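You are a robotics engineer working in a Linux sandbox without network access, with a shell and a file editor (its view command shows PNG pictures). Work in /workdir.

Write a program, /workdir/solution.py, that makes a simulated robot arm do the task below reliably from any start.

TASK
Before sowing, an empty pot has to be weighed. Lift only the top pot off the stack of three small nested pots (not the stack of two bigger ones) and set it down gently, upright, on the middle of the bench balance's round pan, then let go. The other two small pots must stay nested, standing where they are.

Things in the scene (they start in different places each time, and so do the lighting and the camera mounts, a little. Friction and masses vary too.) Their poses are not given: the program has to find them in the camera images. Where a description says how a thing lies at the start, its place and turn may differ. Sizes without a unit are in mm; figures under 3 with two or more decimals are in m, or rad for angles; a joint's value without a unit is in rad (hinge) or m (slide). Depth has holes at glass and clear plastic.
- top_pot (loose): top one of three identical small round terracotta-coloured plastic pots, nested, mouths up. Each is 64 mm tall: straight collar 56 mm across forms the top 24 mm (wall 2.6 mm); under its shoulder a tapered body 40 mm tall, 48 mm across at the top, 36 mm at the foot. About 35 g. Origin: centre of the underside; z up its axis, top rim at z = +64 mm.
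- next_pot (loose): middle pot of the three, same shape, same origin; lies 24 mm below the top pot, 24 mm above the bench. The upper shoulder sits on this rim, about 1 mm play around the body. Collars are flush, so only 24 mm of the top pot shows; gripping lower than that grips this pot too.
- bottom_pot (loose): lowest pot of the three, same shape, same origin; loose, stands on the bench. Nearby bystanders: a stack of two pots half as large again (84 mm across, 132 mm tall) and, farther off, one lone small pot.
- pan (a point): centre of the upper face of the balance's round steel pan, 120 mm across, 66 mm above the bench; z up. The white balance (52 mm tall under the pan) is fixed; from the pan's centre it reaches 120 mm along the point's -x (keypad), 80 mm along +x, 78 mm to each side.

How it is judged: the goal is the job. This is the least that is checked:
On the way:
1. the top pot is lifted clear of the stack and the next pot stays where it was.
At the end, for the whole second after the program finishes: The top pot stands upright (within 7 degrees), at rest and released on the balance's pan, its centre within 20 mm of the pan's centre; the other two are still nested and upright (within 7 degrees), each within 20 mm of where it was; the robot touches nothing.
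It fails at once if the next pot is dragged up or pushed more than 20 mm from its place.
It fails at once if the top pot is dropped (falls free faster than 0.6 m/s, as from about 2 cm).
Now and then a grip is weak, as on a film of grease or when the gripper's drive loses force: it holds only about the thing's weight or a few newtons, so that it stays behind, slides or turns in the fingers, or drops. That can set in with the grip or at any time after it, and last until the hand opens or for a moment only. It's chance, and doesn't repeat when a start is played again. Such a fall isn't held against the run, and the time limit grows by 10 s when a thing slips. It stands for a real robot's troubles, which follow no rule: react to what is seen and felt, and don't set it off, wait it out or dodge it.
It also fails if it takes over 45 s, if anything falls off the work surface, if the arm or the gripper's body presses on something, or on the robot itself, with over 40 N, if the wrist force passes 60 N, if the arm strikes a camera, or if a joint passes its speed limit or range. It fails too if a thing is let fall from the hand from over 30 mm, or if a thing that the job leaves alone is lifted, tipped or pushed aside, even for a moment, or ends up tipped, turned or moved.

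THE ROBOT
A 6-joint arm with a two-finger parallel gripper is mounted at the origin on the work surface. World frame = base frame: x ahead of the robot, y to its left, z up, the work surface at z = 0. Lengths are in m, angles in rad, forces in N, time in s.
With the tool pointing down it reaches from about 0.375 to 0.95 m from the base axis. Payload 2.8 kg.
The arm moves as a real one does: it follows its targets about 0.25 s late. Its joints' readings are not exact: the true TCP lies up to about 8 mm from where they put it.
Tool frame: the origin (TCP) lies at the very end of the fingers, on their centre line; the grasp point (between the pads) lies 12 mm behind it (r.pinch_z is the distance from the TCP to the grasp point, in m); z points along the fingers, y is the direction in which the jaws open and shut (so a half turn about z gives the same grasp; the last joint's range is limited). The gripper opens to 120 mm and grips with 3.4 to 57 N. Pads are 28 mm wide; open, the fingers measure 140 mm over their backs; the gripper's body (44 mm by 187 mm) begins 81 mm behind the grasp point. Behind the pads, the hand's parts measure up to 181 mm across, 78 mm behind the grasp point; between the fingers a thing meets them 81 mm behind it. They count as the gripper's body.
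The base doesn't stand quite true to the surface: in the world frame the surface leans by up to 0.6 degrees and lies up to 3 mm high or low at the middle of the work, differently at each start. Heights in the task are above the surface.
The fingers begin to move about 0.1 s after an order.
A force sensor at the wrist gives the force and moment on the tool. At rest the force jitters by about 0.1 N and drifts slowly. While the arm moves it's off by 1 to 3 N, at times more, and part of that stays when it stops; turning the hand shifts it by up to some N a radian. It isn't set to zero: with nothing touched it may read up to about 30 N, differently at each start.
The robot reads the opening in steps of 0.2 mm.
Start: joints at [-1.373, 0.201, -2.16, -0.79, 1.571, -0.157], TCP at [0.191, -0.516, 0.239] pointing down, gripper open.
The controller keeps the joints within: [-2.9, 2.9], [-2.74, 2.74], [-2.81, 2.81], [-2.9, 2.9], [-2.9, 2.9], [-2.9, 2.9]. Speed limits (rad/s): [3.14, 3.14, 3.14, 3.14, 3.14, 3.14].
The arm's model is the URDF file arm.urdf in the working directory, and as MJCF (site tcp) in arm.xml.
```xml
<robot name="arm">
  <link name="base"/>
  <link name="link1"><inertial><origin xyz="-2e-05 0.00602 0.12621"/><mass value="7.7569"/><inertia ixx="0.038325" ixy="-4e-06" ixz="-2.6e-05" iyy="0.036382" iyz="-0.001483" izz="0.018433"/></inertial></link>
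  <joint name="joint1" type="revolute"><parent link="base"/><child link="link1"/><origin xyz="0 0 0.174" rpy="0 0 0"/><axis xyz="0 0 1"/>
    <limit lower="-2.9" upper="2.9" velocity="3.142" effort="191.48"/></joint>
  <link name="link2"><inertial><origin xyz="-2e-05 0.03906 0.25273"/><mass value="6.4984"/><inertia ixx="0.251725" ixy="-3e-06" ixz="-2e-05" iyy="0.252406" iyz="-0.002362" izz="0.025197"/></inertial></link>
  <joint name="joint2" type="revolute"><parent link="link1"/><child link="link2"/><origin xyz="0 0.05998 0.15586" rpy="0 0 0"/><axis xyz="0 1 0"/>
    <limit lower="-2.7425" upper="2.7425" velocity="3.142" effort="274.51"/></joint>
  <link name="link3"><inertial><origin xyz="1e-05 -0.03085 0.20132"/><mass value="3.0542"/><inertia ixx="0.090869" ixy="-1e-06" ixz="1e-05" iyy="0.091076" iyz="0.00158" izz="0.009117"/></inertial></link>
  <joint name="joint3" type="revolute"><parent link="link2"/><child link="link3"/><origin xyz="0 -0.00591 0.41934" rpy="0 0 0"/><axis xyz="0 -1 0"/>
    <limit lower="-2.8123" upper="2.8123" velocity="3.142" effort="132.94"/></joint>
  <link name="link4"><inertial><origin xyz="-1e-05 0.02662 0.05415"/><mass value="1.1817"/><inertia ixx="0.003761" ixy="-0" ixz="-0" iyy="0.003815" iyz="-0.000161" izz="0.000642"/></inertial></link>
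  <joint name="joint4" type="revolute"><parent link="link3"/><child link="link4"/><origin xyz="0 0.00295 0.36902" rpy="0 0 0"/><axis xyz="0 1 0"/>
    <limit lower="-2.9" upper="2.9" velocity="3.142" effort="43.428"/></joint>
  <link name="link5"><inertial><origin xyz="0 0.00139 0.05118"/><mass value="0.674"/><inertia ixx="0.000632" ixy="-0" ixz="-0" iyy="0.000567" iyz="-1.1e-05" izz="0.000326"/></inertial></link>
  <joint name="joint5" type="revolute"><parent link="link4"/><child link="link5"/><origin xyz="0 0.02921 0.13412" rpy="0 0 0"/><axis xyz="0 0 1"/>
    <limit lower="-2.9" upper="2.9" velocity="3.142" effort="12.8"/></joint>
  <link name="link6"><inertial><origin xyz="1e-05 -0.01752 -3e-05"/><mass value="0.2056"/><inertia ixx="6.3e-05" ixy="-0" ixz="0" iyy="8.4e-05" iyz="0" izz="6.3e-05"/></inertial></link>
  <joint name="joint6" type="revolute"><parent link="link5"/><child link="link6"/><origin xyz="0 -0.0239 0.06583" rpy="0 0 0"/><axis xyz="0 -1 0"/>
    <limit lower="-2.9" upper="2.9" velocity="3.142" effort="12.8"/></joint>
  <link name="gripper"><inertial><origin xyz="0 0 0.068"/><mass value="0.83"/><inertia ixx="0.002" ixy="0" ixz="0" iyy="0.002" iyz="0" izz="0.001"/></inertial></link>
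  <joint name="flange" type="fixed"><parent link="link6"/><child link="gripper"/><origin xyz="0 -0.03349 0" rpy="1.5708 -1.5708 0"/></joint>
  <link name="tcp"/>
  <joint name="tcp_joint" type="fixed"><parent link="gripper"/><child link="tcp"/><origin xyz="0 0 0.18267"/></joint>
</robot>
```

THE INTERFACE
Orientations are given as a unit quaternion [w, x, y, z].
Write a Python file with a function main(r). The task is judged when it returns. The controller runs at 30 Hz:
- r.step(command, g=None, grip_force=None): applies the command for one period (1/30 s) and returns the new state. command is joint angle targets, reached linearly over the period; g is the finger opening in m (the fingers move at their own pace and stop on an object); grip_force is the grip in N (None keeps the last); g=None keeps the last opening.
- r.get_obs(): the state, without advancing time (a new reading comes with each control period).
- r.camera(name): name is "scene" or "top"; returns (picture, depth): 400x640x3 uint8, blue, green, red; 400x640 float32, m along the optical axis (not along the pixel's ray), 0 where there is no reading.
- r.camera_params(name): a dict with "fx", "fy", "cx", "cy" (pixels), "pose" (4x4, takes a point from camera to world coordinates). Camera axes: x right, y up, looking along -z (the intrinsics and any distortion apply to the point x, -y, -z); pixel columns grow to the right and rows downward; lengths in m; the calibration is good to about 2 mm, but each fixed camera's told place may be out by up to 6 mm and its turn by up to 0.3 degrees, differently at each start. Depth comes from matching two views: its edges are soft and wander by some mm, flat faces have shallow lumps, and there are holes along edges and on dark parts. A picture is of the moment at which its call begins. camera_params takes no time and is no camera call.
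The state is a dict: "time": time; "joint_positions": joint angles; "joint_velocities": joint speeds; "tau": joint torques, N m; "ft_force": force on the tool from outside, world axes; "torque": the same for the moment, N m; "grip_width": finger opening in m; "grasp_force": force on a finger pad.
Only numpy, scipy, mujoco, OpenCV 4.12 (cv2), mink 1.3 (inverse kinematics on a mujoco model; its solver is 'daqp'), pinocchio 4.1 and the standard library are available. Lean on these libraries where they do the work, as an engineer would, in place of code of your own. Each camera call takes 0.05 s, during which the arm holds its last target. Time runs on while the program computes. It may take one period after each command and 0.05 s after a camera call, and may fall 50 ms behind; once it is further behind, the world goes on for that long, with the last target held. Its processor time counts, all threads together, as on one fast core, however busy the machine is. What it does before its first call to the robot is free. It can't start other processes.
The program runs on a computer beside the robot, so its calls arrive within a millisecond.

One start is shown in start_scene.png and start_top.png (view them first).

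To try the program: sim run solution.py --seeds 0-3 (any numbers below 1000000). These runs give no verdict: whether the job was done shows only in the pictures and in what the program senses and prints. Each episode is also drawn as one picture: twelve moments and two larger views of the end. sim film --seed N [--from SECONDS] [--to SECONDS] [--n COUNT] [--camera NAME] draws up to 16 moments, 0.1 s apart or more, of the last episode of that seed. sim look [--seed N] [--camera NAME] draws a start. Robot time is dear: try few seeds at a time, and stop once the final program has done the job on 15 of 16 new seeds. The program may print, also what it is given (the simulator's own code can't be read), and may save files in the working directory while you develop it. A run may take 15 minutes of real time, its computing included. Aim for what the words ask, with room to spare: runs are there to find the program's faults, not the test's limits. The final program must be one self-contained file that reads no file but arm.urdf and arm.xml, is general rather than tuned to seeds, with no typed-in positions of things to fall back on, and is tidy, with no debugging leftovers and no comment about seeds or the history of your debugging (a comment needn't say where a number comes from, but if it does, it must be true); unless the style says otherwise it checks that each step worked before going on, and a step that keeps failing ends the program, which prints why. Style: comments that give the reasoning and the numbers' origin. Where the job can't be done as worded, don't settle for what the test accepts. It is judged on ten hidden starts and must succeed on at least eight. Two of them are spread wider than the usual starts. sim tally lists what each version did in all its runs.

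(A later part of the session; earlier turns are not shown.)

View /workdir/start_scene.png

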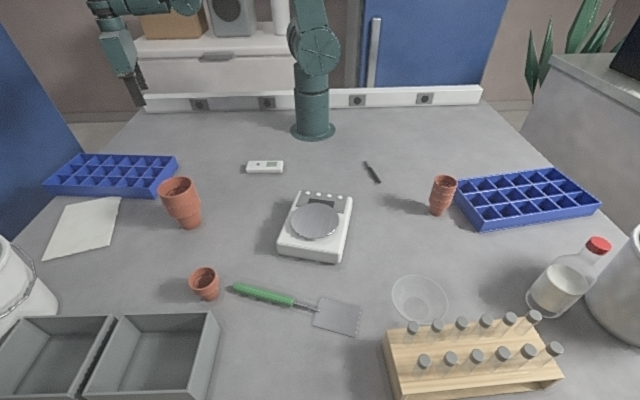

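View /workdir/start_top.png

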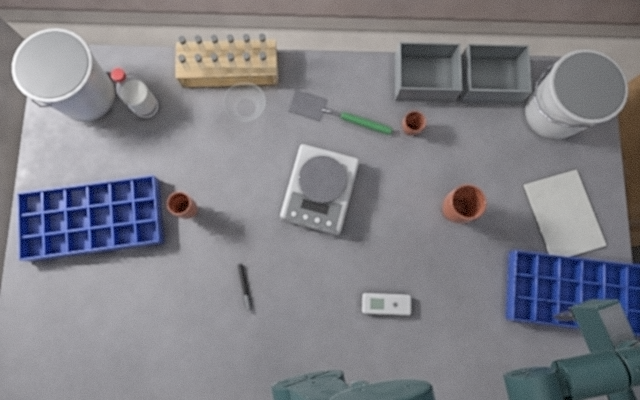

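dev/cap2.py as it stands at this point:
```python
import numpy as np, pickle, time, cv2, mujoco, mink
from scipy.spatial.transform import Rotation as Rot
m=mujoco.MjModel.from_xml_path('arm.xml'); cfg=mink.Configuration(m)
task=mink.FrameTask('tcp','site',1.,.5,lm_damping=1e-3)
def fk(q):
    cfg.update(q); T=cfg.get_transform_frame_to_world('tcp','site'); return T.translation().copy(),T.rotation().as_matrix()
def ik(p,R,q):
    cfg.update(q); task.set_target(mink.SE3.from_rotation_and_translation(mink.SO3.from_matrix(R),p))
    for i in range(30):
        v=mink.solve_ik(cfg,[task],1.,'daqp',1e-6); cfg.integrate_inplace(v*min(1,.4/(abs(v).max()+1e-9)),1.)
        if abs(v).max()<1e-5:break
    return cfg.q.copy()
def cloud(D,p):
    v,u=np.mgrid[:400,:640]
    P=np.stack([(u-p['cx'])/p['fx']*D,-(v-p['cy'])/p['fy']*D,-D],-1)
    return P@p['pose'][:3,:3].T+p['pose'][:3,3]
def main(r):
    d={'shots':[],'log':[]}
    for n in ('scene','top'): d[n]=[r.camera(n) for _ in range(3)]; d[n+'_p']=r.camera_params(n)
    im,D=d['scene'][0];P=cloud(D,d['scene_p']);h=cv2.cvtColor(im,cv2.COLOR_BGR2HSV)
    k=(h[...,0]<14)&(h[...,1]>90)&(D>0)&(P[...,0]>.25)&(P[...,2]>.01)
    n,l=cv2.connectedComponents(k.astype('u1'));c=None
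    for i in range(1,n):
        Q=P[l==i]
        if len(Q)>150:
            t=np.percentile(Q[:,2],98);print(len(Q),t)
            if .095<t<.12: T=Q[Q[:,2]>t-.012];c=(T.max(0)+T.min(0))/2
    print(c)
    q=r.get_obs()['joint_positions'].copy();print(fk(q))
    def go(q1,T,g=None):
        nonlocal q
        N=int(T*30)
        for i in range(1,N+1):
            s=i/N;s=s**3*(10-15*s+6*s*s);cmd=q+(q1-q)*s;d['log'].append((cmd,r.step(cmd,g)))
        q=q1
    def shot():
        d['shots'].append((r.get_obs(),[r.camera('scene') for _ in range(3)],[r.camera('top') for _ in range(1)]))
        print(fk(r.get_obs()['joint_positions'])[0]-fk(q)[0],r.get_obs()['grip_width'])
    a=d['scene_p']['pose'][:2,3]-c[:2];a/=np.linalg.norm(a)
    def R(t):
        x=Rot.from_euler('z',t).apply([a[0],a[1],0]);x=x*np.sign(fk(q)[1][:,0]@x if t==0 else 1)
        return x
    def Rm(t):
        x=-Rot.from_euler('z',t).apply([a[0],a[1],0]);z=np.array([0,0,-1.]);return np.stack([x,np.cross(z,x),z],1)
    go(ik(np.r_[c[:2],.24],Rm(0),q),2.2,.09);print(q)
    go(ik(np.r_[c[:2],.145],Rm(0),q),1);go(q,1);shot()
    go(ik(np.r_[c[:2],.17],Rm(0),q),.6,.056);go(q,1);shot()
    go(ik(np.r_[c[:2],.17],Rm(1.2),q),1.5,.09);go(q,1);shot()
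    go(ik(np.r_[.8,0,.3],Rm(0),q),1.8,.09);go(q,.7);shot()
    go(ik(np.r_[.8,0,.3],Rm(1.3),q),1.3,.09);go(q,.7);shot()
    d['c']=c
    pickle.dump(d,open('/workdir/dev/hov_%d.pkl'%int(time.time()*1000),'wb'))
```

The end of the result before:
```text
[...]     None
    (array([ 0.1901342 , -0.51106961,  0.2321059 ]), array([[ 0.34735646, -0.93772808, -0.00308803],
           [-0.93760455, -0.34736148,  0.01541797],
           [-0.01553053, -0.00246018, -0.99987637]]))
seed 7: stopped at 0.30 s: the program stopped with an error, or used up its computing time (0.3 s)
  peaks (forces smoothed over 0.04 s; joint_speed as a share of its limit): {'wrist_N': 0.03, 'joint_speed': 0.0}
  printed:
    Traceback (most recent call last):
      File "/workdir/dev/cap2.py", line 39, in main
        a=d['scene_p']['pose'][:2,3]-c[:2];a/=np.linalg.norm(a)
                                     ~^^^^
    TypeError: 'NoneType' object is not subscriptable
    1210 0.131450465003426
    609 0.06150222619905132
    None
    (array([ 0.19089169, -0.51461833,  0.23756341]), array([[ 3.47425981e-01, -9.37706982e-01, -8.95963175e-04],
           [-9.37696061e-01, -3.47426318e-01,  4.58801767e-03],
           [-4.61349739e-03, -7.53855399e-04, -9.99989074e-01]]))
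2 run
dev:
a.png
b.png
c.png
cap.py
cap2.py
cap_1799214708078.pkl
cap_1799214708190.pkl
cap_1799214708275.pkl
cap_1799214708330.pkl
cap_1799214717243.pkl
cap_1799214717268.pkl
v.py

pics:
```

```bash
cd /workdir; sim look --seed 6; sim look --seed 7; ls pics; cat > dev/v2.py <<'E'
import pickle,glob,cv2,numpy as np
fs=sorted(glob.glob('dev/cap_*.pkl'))
def cloud(D,p):
    v,u=np.mgrid[:400,:640]
    P=np.stack([(u-p['cx'])/p['fx']*D,-(v-p['cy'])/p['fy']*D,-D],-1)
    return P@p['pose'][:3,:3].T+p['pose'][:3,3]
tiles=[]
for f in fs:
  d=pickle.load(open(f,'rb'))
  for nm in('scene','top'):
    im,D=d[nm][0];P=cloud(D,d[nm+'_p']);h=cv2.cvtColor(im,cv2.COLOR_BGR2HSV)
    k=(h[...,0]<14)&(h[...,1]>90)&(D>0)&(P[...,0]>.25)&(P[...,2]>.01)
    n,l,st,ce=cv2.connectedComponentsWithStats(k.astype('u1'))
    for i in range(1,n):
        Q=P[l==i]
        if len(Q)>100:
            t=np.percentile(Q[:,2],98);print(nm,len(Q),round(t,3),np.percentile(h[l==i],[2,50,98],axis=0).T.tolist())
            if .09<t<.12:
                u,v=ce[i].astype(int);tiles.append(cv2.resize(im[v-30:v+30,u-25:u+25],None,fx=5,fy=5,interpolation=0))
cv2.imwrite('dev/a.png',np.vstack([np.hstack(tiles[::2]),np.hstack(tiles[1::2])]))
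E
python3 dev/v2.py
```

View /workdir/dev/a.png

```text
picture: /workdir/pics/look_1.png
picture: /workdir/pics/look_2.png
look_1.png
look_2.png
scene 1484 0.125 [[6.0, 8.0, 8.0], [94.0, 115.0, 186.0], [78.0, 181.0, 210.0]]
scene 764 0.103 [[6.0, 8.0, 8.0], [94.0, 111.0, 199.0], [76.26, 183.0, 215.74]]
scene 230 0.198 [[0.0, 0.0, 1.0], [98.0, 142.0, 158.42], [143.58, 225.0, 255.0]]
scene 636 0.055 [[6.0, 8.0, 8.0], [92.0, 112.0, 196.0], [74.0, 174.5, 202.89999999999986]]
top 105 0.2 [[0.0, 0.0, 2.0], [98.08, 138.0, 149.0], [117.08, 213.0, 236.92000000000002]]
top 273 0.046 [[6.0, 7.0, 9.0], [93.44, 146.0, 203.56], [68.0, 93.0, 146.12]]
top 397 0.094 [[6.0, 7.0, 8.0], [92.92, 147.0, 205.39999999999992], [63.0, 90.0, 141.0]]
top 966 0.116 [[6.0, 7.0, 8.0], [96.0, 153.0, 201.0], [68.0, 94.0, 161.69999999999993]]
scene 1185 0.123 [[6.0, 7.0, 8.0], [94.0, 117.0, 178.0], [90.68, 126.0, 207.0]]
scene 724 0.099 [[6.0, 8.0, 8.0], [94.0, 115.0, 174.53999999999996], [88.46000000000001, 167.0, 209.53999999999996]]
scene 146 0.202 [[0.0, 2.0, 3.0], [93.9, 129.0, 151.1], [91.7, 117.0, 187.89999999999995]]
scene 539 0.054 [[6.0, 7.0, 8.0], [93.0, 122.0, 190.48000000000002], [82.76, 130.0, 203.24]]
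top 298 0.055 [[5.0, 7.0, 7.0], [92.0, 138.5, 236.3], [53.94, 101.0, 158.06]]
top 495 0.1 [[6.0, 7.0, 8.0], [94.0, 128.0, 255.0], [41.88, 114.0, 174.12]]
top 870 0.121 [[5.0, 7.0, 7.0], [93.0, 161.0, 237.62], [45.0, 84.0, 162.62]]
scene 177 0.136 [[5.0, 6.0, 8.0], [91.0, 96.0, 110.0], [72.0, 90.0, 145.0]]
scene 210 0.064 [[5.0, 7.0, 8.0], [91.0, 97.0, 116.63999999999999], [71.18, 93.0, 147.82]]
top 136 0.213 [[0.0, 0.0, 0.0], [92.7, 141.0, 158.0], [111.7, 198.0, 219.3]]
top 327 0.057 [[7.0, 8.0, 8.0], [92.0, 147.0, 222.0], [50.04, 88.0, 159.0]]
top 812 0.125 [[6.0, 7.0, 8.0], [93.0, 156.0, 225.77999999999997], [45.22, 76.0, 155.0]]
top 359 0.108 [[6.0, 7.0, 8.0], [91.16, 161.0, 238.0], [41.32, 77.0, 133.67999999999995]]
scene 464 0.101 [[7.0, 8.0, 9.0], [92.0, 109.0, 213.74], [52.0, 115.5, 179.0]]
scene 1096 0.123 [[7.0, 8.0, 8.099999999999909], [92.0, 108.0, 180.0999999999999], [72.0, 105.0, 158.0]]
scene 131 0.198 [[0.0, 2.0, 4.0], [95.0, 133.0, 184.39999999999998], [72.0, 99.0, 162.39999999999998]]
scene 513 0.056 [[7.0, 8.0, 9.0], [92.0, 123.0, 200.27999999999997], [63.0, 103.0, 174.0]]
top 265 0.052 [[6.0, 8.0, 8.0], [92.0, 141.0, 219.47999999999973], [52.28, 86.0, 150.71999999999997]]
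top 808 0.117 [[6.0, 7.0, 8.0], [93.0, 161.0, 217.72000000000003], [58.0, 83.0, 141.86]]
top 317 0.092 [[6.0, 7.0, 8.0], [94.0, 149.0, 198.68], [56.0, 75.0, 139.68]]
scene 560 0.109 [[7.0, 8.0, 8.0], [93.0, 113.0, 186.81999999999994], [85.0, 150.0, 200.0]]
scene 1637 0.124 [[7.0, 8.0, 9.0], [95.0, 117.0, 176.27999999999997], [97.0, 184.0, 207.0]]
scene 288 0.202 [[0.0, 0.0, 2.259999999999991], [96.48, 130.0, 169.51999999999998], [107.74, 223.0, 244.0]]
scene 642 0.057 [[6.0, 8.0, 9.0], [93.0, 115.0, 208.0], [76.0, 170.0, 212.0]]
top 269 0.045 [[6.0, 8.0, 8.0], [92.0, 138.0, 194.0], [74.0, 106.0, 154.0]]
top 1067 0.114 [[7.0, 8.0, 9.0], [94.32, 154.0, 227.0], [50.32, 93.0, 170.68000000000006]]
top 482 0.098 [[6.0, 7.0, 8.0], [94.62, 152.0, 249.38], [42.0, 88.5, 134.0]]
scene 484 0.133 [[4.0, 5.0, 7.0], [91.0, 103.0, 126.0], [73.0, 88.0, 162.0]]
scene 380 0.113 [[4.0, 6.0, 7.0], [91.0, 101.0, 129.84000000000003], [75.58, 118.0, 174.42000000000002]]
scene 270 0.134 [[6.0, 7.0, 7.0], [91.0, 96.0, 105.0], [93.38, 144.0, 177.0]]
scene 125 0.203 [[1.0, 1.0, 2.0], [92.0, 123.0, 155.51999999999998], [85.0, 110.0, 202.51999999999998]]
scene 582 0.065 [[4.0, 6.0, 7.0], [91.0, 110.0, 149.0], [65.0, 109.0, 173.38]]
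top 122 0.204 [[0.0, 0.0, 2.0], [95.42, 138.0, 154.0], [112.42, 190.0, 212.0]]
top 279 0.054 [[5.0, 6.0, 7.0], [92.0, 149.0, 219.88], [53.56, 90.0, 148.44]]
top 800 0.12 [[5.0, 6.0, 7.0], [93.98, 156.0, 227.01999999999998], [50.980000000000004, 78.0, 155.0]]
top 389 0.098 [[5.0, 6.0, 7.0], [92.0, 148.0, 205.96000000000004], [54.0, 82.0, 161.0]]
```

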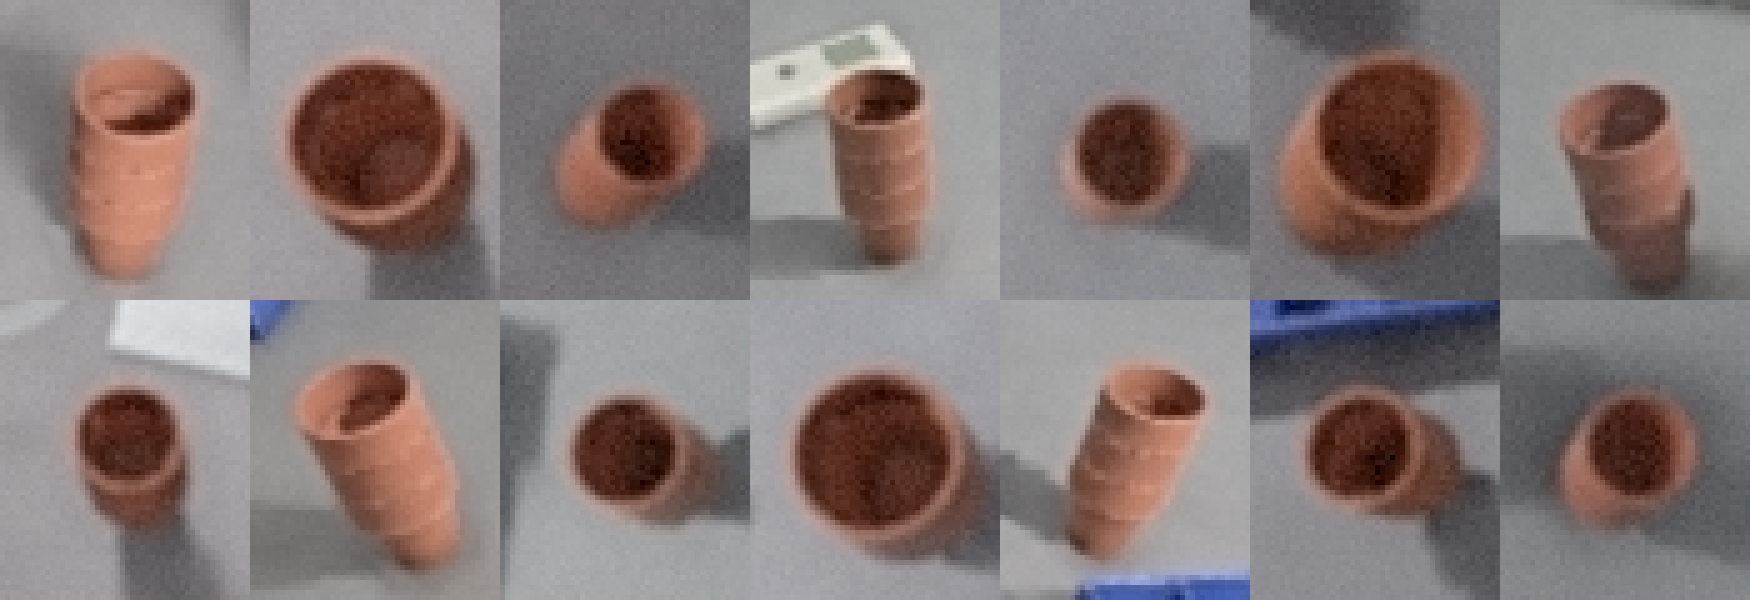

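View /workdir/pics/look_1.png

View /workdir/pics/look_2.png

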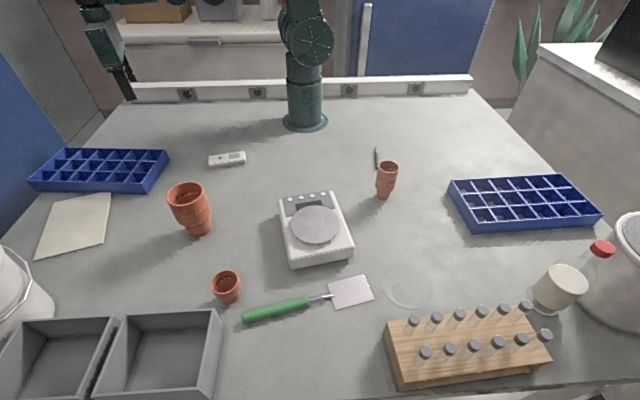

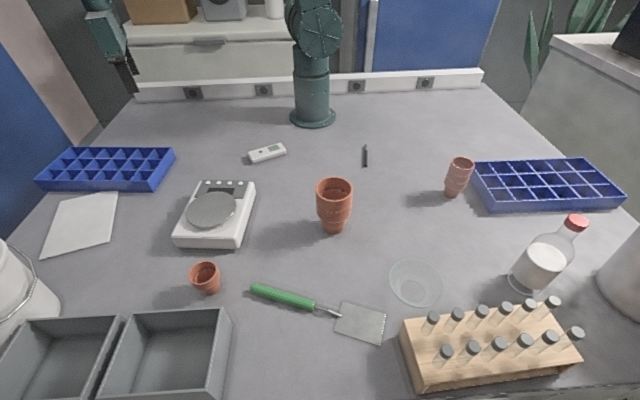

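```bash
cd /workdir; sed -i 's/(h\[...,1\]>90)/(h[...,1]>55)/; s/\.095<t<\.12/.09<t<.118/' dev/cap2.py; sim run dev/cap2.py --seeds 6-7; cat > dev/v3.py <<'E'
import pickle,glob,cv2,numpy as np
import matplotlib; matplotlib.use('Agg')
E
python3 dev/v3.py; cat > dev/v3.py <<'E'
import pickle,glob,cv2,numpy as np
for j,f in enumerate(sorted(glob.glob('dev/hov_*.pkl'))):
    d=pickle.load(open(f,'rb'))
    rows=[np.hstack([s[1][0][0],s[2][0][0]]) for s in d['shots']]
    cv2.imwrite('dev/h%d.png'%j,np.vstack([rows[0],rows[2],rows[3],rows[4]]))
E
python3 dev/v3.py
```

View /workdir/dev/h0.png

```text
seed 6: stopped at 2.24 s: the arm or the gripper's body pressed on something with over 40 N (2.24 s)
  peaks (forces smoothed over 0.04 s; joint_speed as a share of its limit): {'wrist_N': 61.4, 'joint_speed': 0.84}
  printed:
    596 0.11135306138888523
    1683 0.13064553722477243
    346 0.2040997745911998
    716 0.06127885880667608
    [0.44807449 0.2163078  0.10620952]
    (array([ 0.1901342 , -0.51106961,  0.2321059 ]), array([[ 0.34735646, -0.93772808, -0.00308803],
           [-0.93760455, -0.34736148,  0.01541797],
           [-0.01553053, -0.00246018, -0.99987637]]))
seed 7: stopped at 2.07 s: the arm or the gripper's body pressed on something with over 40 N (2.07 s, 0.05 s of it while the program computed)
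  peaks (forces smoothed over 0.04 s; joint_speed as a share of its limit): {'wrist_N': 56.8, 'joint_speed': 0.96}
  printed:
    312 0.11446213629594054
    1567 0.13152117836522895
    205 0.20908108911759196
    793 0.06136443841204651
    [0.47311922 0.37146407 0.10906644]
    (array([ 0.19089169, -0.51461833,  0.23756341]), array([[ 3.47425981e-01, -9.37706982e-01, -8.95963175e-04],
           [-9.37696061e-01, -3.47426318e-01,  4.58801767e-03],
           [-4.61349739e-03, -7.53855399e-04, -9.99989074e-01]]))
seed 6 drawn, picture: /workdir/pics/film_10_6.png
seed 7 drawn, picture: /workdir/pics/film_10_7.png
2 run
Traceback (most recent call last):
  File "/workdir/dev/v3.py", line 2, in <module>
    import matplotlib; matplotlib.use('Agg')
    ^^^^^^^^^^^^^^^^^
ModuleNotFoundError: No module named 'matplotlib'
```

```text
The path /workdir/dev/h0.png does not exist. Please provide a valid path.
```

View /workdir/pics/film_10_6.png

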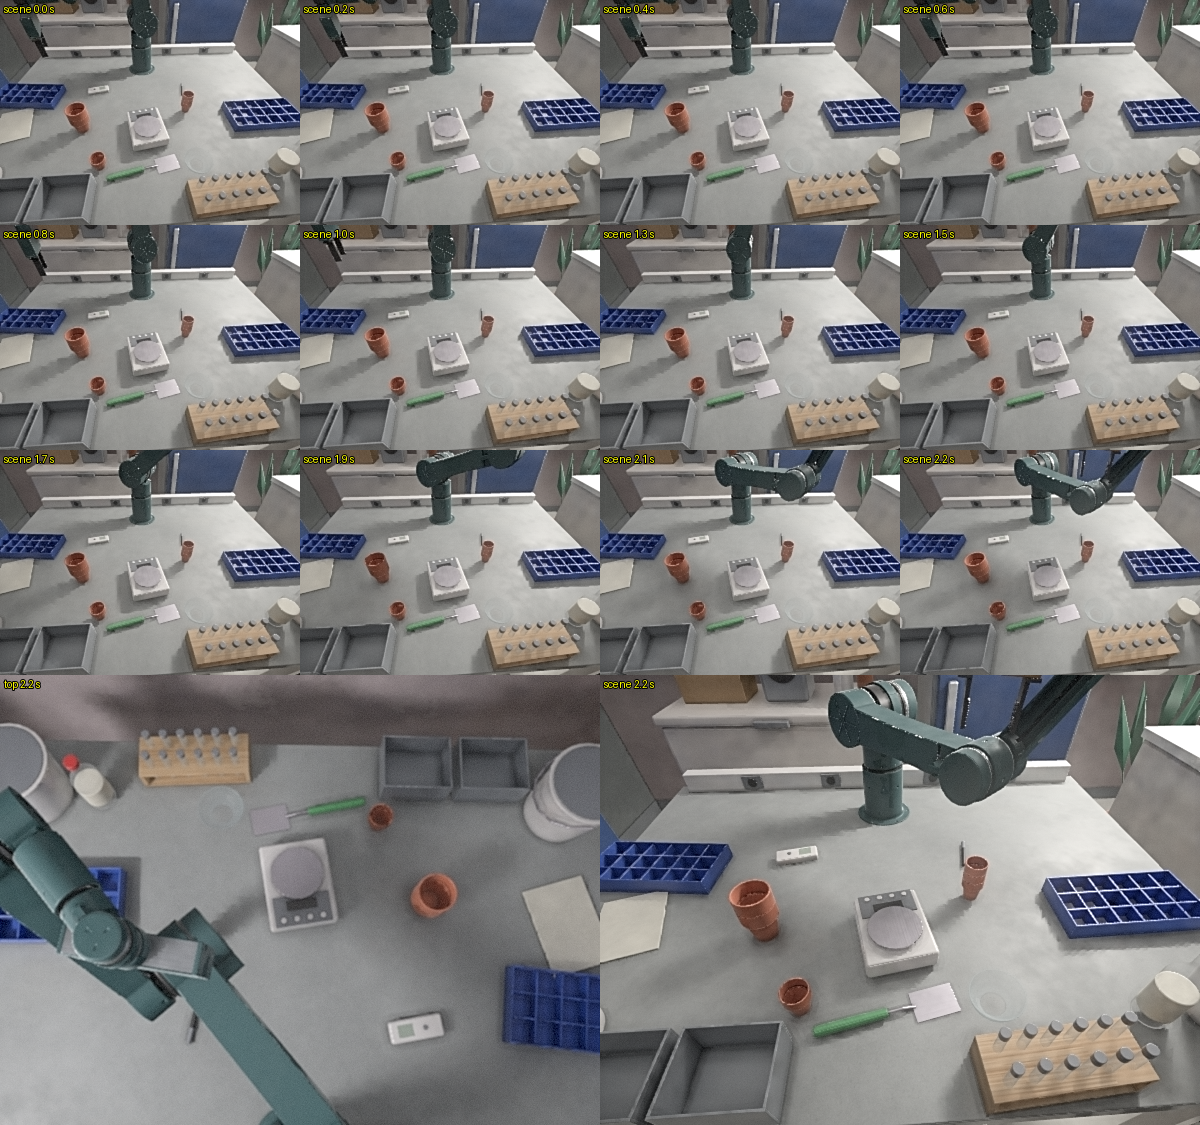

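```bash
cd /workdir; python3 - <<'E'
s=open('dev/cap2.py').read()
s=s.replace("x=-Rot.from_euler","x=Rot.from_euler").replace("    cfg.update(q); task.set","    q=np.array([np.arctan2(p[1],p[0])-.15,.2,-2.16,-.79,1.571,0])\n    cfg.update(q); task.set")
s=s.replace("[.8,0,.3]","[.72,0,.24]").replace("q),2.2,.09","q),2.6,.09")
open('dev/cap2.py','w').write(s)
exec(s)
for p in([.448,.216,.24],[.473,.371,.145],[.72,0,.24]):
  for t in(-.6,0,.7,1.3):
    x=np.array([np.cos(t),np.sin(t),0]);z=np.array([0,0,-1.]);q=ik(np.array(p),np.stack([x,np.cross(z,x),z],1),None);print(q.round(2),fk(q)[0].round(4))
E
```

```text
[ 0.28  0.09 -2.3  -0.81  1.57  0.87] [0.448 0.216 0.24 ]
[ 0.28  0.09 -2.3  -0.81  1.57  0.27] [0.448 0.216 0.24 ]
[ 0.28  0.09 -2.3  -0.81  1.57 -0.43] [0.448 0.216 0.24 ]
[ 0.28  0.09 -2.3  -0.81  1.57 -1.03] [0.448 0.216 0.24 ]
[ 0.52  0.5  -2.09 -1.01  1.57  1.12] [0.473 0.371 0.145]
[ 0.52  0.5  -2.09 -1.01  1.57  0.52] [0.473 0.371 0.145]
[ 0.52  0.5  -2.09 -1.01  1.57 -0.18] [0.473 0.371 0.145]
[ 0.52  0.5  -2.09 -1.01  1.57 -0.78] [0.473 0.371 0.145]
[-0.12  0.53 -1.65 -0.61  1.57  0.48] [ 0.72 -0.    0.24]
[-0.12  0.53 -1.65 -0.61  1.57 -0.12] [ 0.72 -0.    0.24]
[-0.12  0.53 -1.65 -0.61  1.57 -0.82] [0.72 0.   0.24]
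[-0.12  0.53 -1.65 -0.61  1.57 -1.42] [0.72 0.   0.24]
```

```bash
cd /workdir; sim run dev/cap2.py --seeds 6-7; python3 dev/v3.py
```

View /workdir/dev/h0.png

```text
seed 6: ran (15.88 s, 0.08 s of it while the program computed)
  peaks (forces smoothed over 0.04 s; joint_speed as a share of its limit): {'wrist_N': 1.63, 'joint_speed': 0.54}
  printed:
    596 0.11135306138888523
    1683 0.13064553722477243
    346 0.2040997745911998
    716 0.06127885880667608
    [0.44807449 0.2163078  0.10620952]
    (array([ 0.1901342 , -0.51106961,  0.2321059 ]), array([[ 0.34735646, -0.93772808, -0.00308803],
           [-0.93760455, -0.34736148,  0.01541797],
           [-0.01553053, -0.00246018, -0.99987637]]))
    [ 0.2755653   0.08588348 -2.2961617  -0.81124669  1.57079335  0.62725738]
    [-4.68274094e-05  1.52298599e-04  3.53513847e-05] 0.08993
    [-7.96363500e-05  1.32562142e-04 -2.27834345e-05] 0.05589
    [-7.17637351e-05  1.46905819e-04  1.03546524e-06] 0.08993
    [-4.86522619e-05  5.09924155e-05 -3.67820127e-05] 0.08993
    [-7.46186132e-06  1.06224427e-05 -1.82946703e-05] 0.08993
seed 7: ran (15.87 s, 0.07 s of it while the program computed)
  peaks (forces smoothed over 0.04 s; joint_speed as a share of its limit): {'wrist_N': 1.2, 'joint_speed': 0.54}
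  printed:
    312 0.11446213629594054
    1567 0.13152117836522895
    205 0.20908108911759196
    793 0.06136443841204651
    [0.47311922 0.37146407 0.10906644]
    (array([ 0.19089169, -0.51461833,  0.23756341]), array([[ 3.47425981e-01, -9.37706982e-01, -8.95963175e-04],
           [-9.37696061e-01, -3.47426318e-01,  4.58801767e-03],
           [-4.61349739e-03, -7.53855399e-04, -9.99989074e-01]]))
    [ 0.52176434  0.30073844 -2.01554965 -0.74548845  1.57079473  1.12227996]
    [-1.63327616e-05  3.67012284e-05  1.02061143e-05] 0.08993
    [-2.24088712e-05  1.84119969e-05 -2.20850782e-05] 0.05589
    [2.34566446e-06 1.33878765e-05 7.15315336e-06] 0.08993
    [-1.79248621e-05  1.09825810e-04  5.07662709e-06] 0.08993
    [-5.81720604e-06  1.40382543e-05 -1.99947543e-05] 0.08993
seed 6 drawn, picture: /workdir/pics/film_12_6.png
seed 7 drawn, picture: /workdir/pics/film_12_7.png
2 run
```

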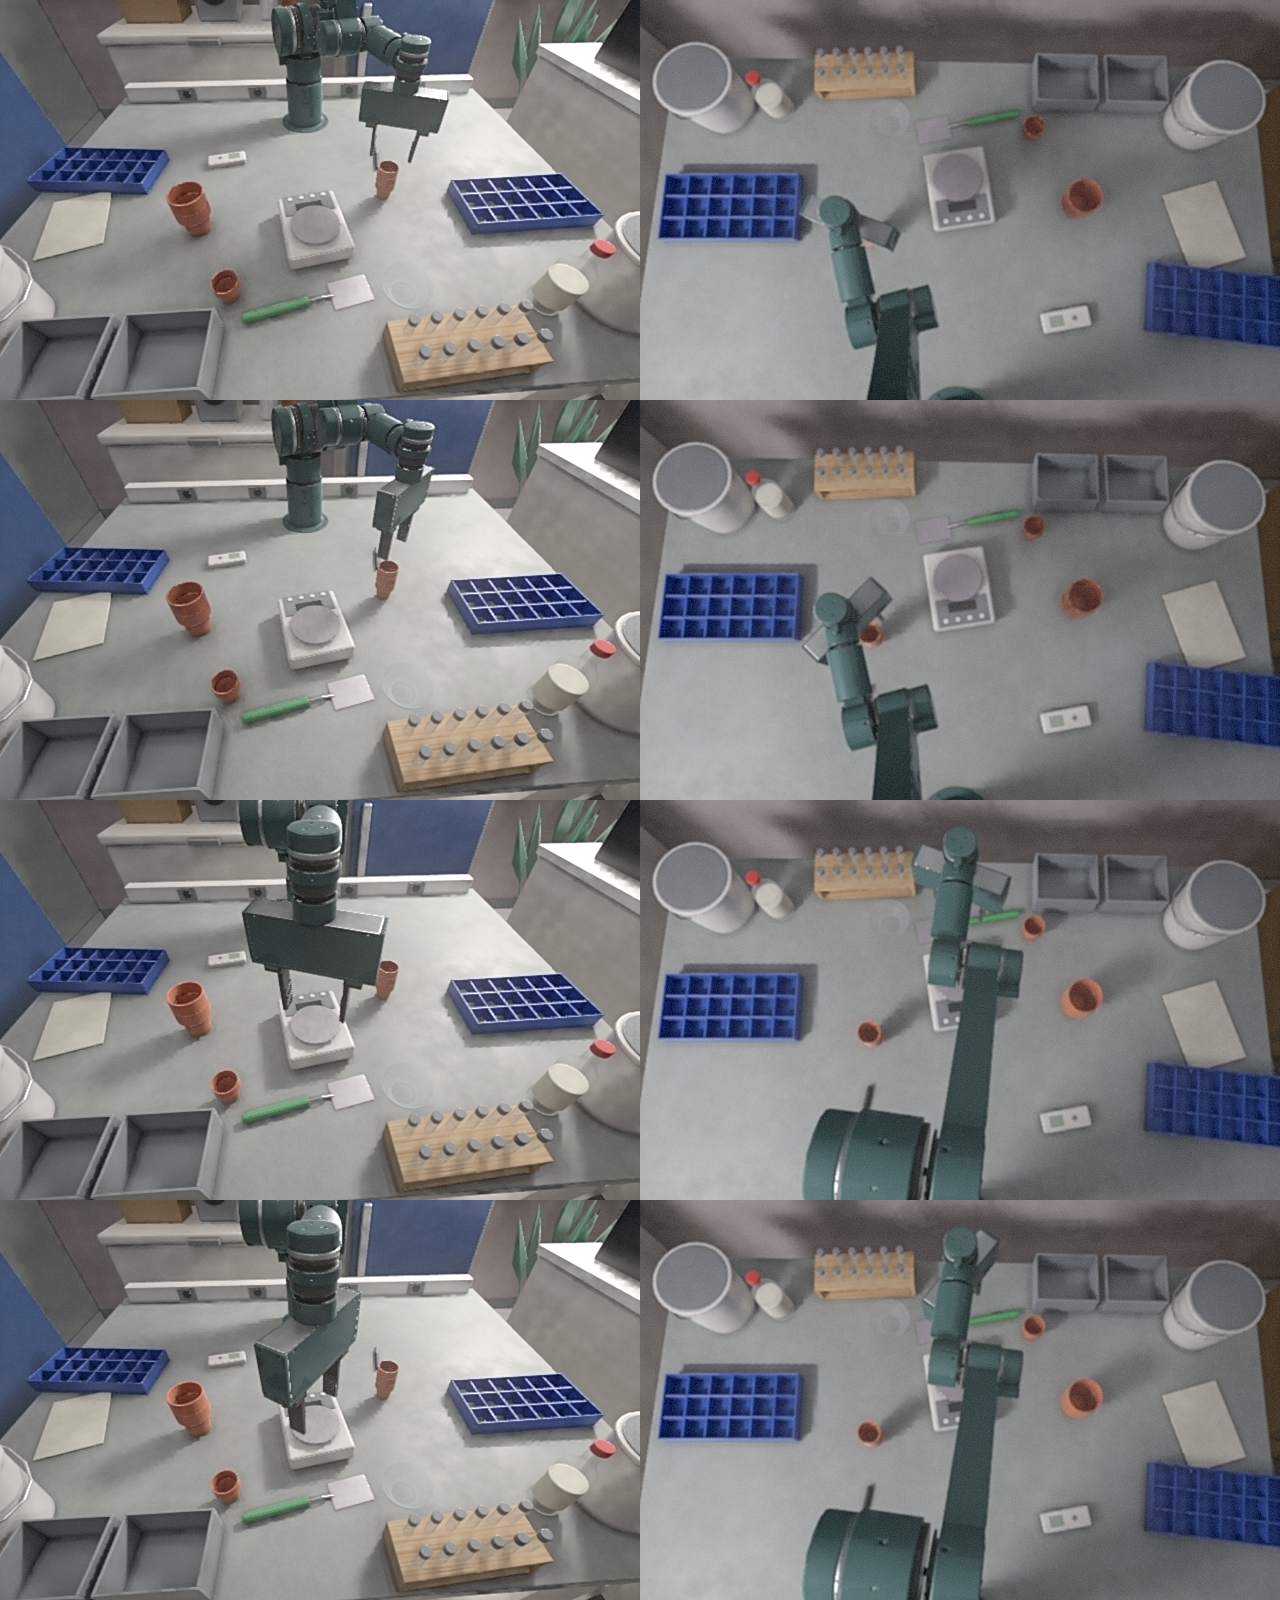

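```bash
cd /workdir; cat > dev/v4.py <<'E'
import pickle,glob,cv2,numpy as np
exec(open('dev/cap2.py').read())
rows=[];crops=[]
for j,f in enumerate(sorted(glob.glob('dev/hov_*.pkl'))):
    d=pickle.load(open(f,'rb'))
    for si in (0,2,3,4):
        o,sc,_=d['shots'][si];p,R=fk(o['joint_positions'])
        S=np.array([s[1] for s in sc]);D=np.where((S>0).all(0),S.mean(0),0)
        Q=(cloud(D,d['scene_p'])-p)@R;k=(D>0)&(abs(Q[...,0])<.06)&(abs(Q[...,1])<.11)&(Q[...,2]<.02)&(Q[...,2]>-.2)
        Q=Q[k]*1000
        im=np.full((440,440+240+240,3),255,'u1')
        for g in range(0,920,20): im[:,g]=225
        for g in range(0,440,20): im[g]=225
        im[400]=(255,0,0);im[:,220]=(255,0,0);im[:,560]=(255,0,0);im[:,800]=(255,0,0)
        for x,y,z in Q:
            im[int(400+2*z),int(220+2*y)]=0; im[int(400+2*z),int(560+2*x)]=0
            if -150<z<-100: im[int(220+2*y),int(800+2*x)]=(0,0,200)
        rows.append(im)
        cp=d['scene_p'];c=(p-cp['pose'][:3,3])@cp['pose'][:3,:3];u=int(cp['cx']-cp['fx']*c[0]/c[2]);v=int(cp['cy']+cp['fy']*c[1]/c[2])
        crops.append(cv2.resize(sc[0][0][v-80:v+30,u-55:u+55],None,fx=4,fy=4,interpolation=0))
cv2.imwrite('dev/a.png',np.hstack([np.vstack(rows[:4]),np.vstack(rows[4:])]))
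cv2.imwrite('dev/b.png',np.vstack([np.hstack(crops[:4]),np.hstack(crops[4:])]))
L=d['log']
for c,o in L[70:150:2]: print(round(o['time'],2),(fk(c)[0]*1000).round(1),((fk(o['joint_positions'])[0]-fk(c)[0])*1000).round(1),o['ft_force'].round(2))
E
python3 dev/v4.py
```

View /workdir/dev/a.png

View /workdir/dev/b.png

```text
2.67 [477.2 365.6 240. ] [ 29.3 -44.    4.6] [ 1.63 -9.69  1.4 ]
2.73 [474.7 369.3 240. ] [ 23.  -32.8   4.6] [  3.93 -10.07   0.8 ]
2.8 [473.5 371.  240. ] [ 17.1 -23.    4.6] [ 2.04 -9.98  0.97]
2.87 [473.1 371.4 240. ] [ 11.9 -15.1   4.5] [ 2.72 -9.5   1.11]
2.93 [473.1 371.5 240. ] [ 7.8 -9.6  3.5] [  1.89 -10.27   1.2 ]
3.0 [473.2 371.5 239.2] [ 4.9 -6.2  3.1] [  2.5  -10.81   1.21]
3.07 [473.5 371.7 236.6] [ 2.9 -4.2  4.9] [  2.58 -10.56   1.4 ]
3.13 [473.9 371.9 231.6] [ 1.4 -3.1  8.8] [  2.68 -10.69   1.26]
3.2 [474.5 372.3 224.2] [-0.2 -2.7 14. ] [  2.66 -10.69   1.64]
3.27 [475.1 372.6 214.7] [-0.6 -2.  20.7] [  2.28 -10.9    1.29]
3.33 [475.5 372.8 203.6] [ 1.4 -0.4 29.2] [  2.87 -10.29   1.83]
3.4 [475.6 372.9 191.8] [ 2.4  0.5 35.4] [  2.3  -10.49   3.21]
3.47 [475.5 372.8 180.1] [ 1.7  0.4 37.1] [  2.02 -10.79   1.21]
3.53 [475.  372.6 169.3] [ 2.2  0.7 38. ] [  3.07 -10.02   2.1 ]
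3.6 [474.5 372.2 160.1] [ 3.1  1.3 37.1] [ 2.24 -9.38  1.09]
3.67 [473.9 371.9 153. ] [ 3.4  1.6 33.6] [  2.33 -10.23   0.51]
3.73 [473.5 371.7 148.3] [ 3.5  1.6 28.2] [  2.21 -10.37   0.69]
3.8 [473.2 371.5 145.8] [ 3.2  1.4 21.8] [  2.6  -10.21   0.87]
3.87 [473.1 371.5 145. ] [ 2.8  1.2 15.3] [  2.2  -10.16   1.01]
3.93 [473.1 371.5 145. ] [2.2 0.9 9.9] [  2.35 -11.15   1.34]
4.0 [473.1 371.5 145. ] [1.5 0.6 6.3] [  2.83 -10.44   1.08]
4.07 [473.1 371.5 145. ] [1.1 0.5 4.1] [  2.51 -10.     0.65]
4.13 [473.1 371.5 145. ] [0.9 0.5 2.9] [  2.08 -10.58   1.31]
4.2 [473.1 371.5 145. ] [0.7 0.4 2. ] [  2.43 -10.76   1.57]
4.27 [473.1 371.5 145. ] [0.6 0.3 1.4] [  2.42 -10.42   1.31]
4.33 [473.1 371.5 145. ] [0.5 0.3 1. ] [  2.47 -10.44   1.23]
4.4 [473.1 371.5 145. ] [0.3 0.2 0.8] [  2.62 -10.68   1.16]
4.47 [473.1 371.5 145. ] [0.2 0.2 0.5] [  2.73 -10.41   1.22]
4.53 [473.1 371.5 145. ] [0.2 0.1 0.4] [  2.3  -10.38   1.37]
4.6 [473.1 371.5 145. ] [0.1 0.1 0.3] [  2.53 -10.43   1.34]
4.67 [473.1 371.5 145. ] [0.1 0.1 0.2] [  2.4  -10.57   1.39]
4.73 [473.1 371.5 145. ] [0.  0.1 0.1] [  2.43 -10.02   1.56]
4.8 [473.1 371.5 145. ] [0.  0.  0.1] [  2.31 -10.26   1.52]
4.87 [473.1 371.5 145. ] [0.  0.  0.1] [  2.5  -10.01   1.51]
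5.13 [473.1 371.5 145. ] [-0.  0. -0.] [  2.49 -10.46   1.45]
5.2 [473.1 371.5 145.9] [-0.  -0.  -0.9] [  2.41 -10.3    1.7 ]
5.27 [473.2 371.5 148.4] [-0.1 -0.  -3.3] [  2.67 -10.33   1.76]
5.33 [473.3 371.5 152.4] [-0.1 -0.1 -7.4] [  2.3  -10.38   1.64]
5.4 [473.3 371.6 157.5] [ -0.2  -0.1 -12.5] [  2.6  -10.22   1.53]
5.47 [473.3 371.5 162.5] [ -1.1  -0.7 -17.2] [  2.94 -10.2    0.64]
```

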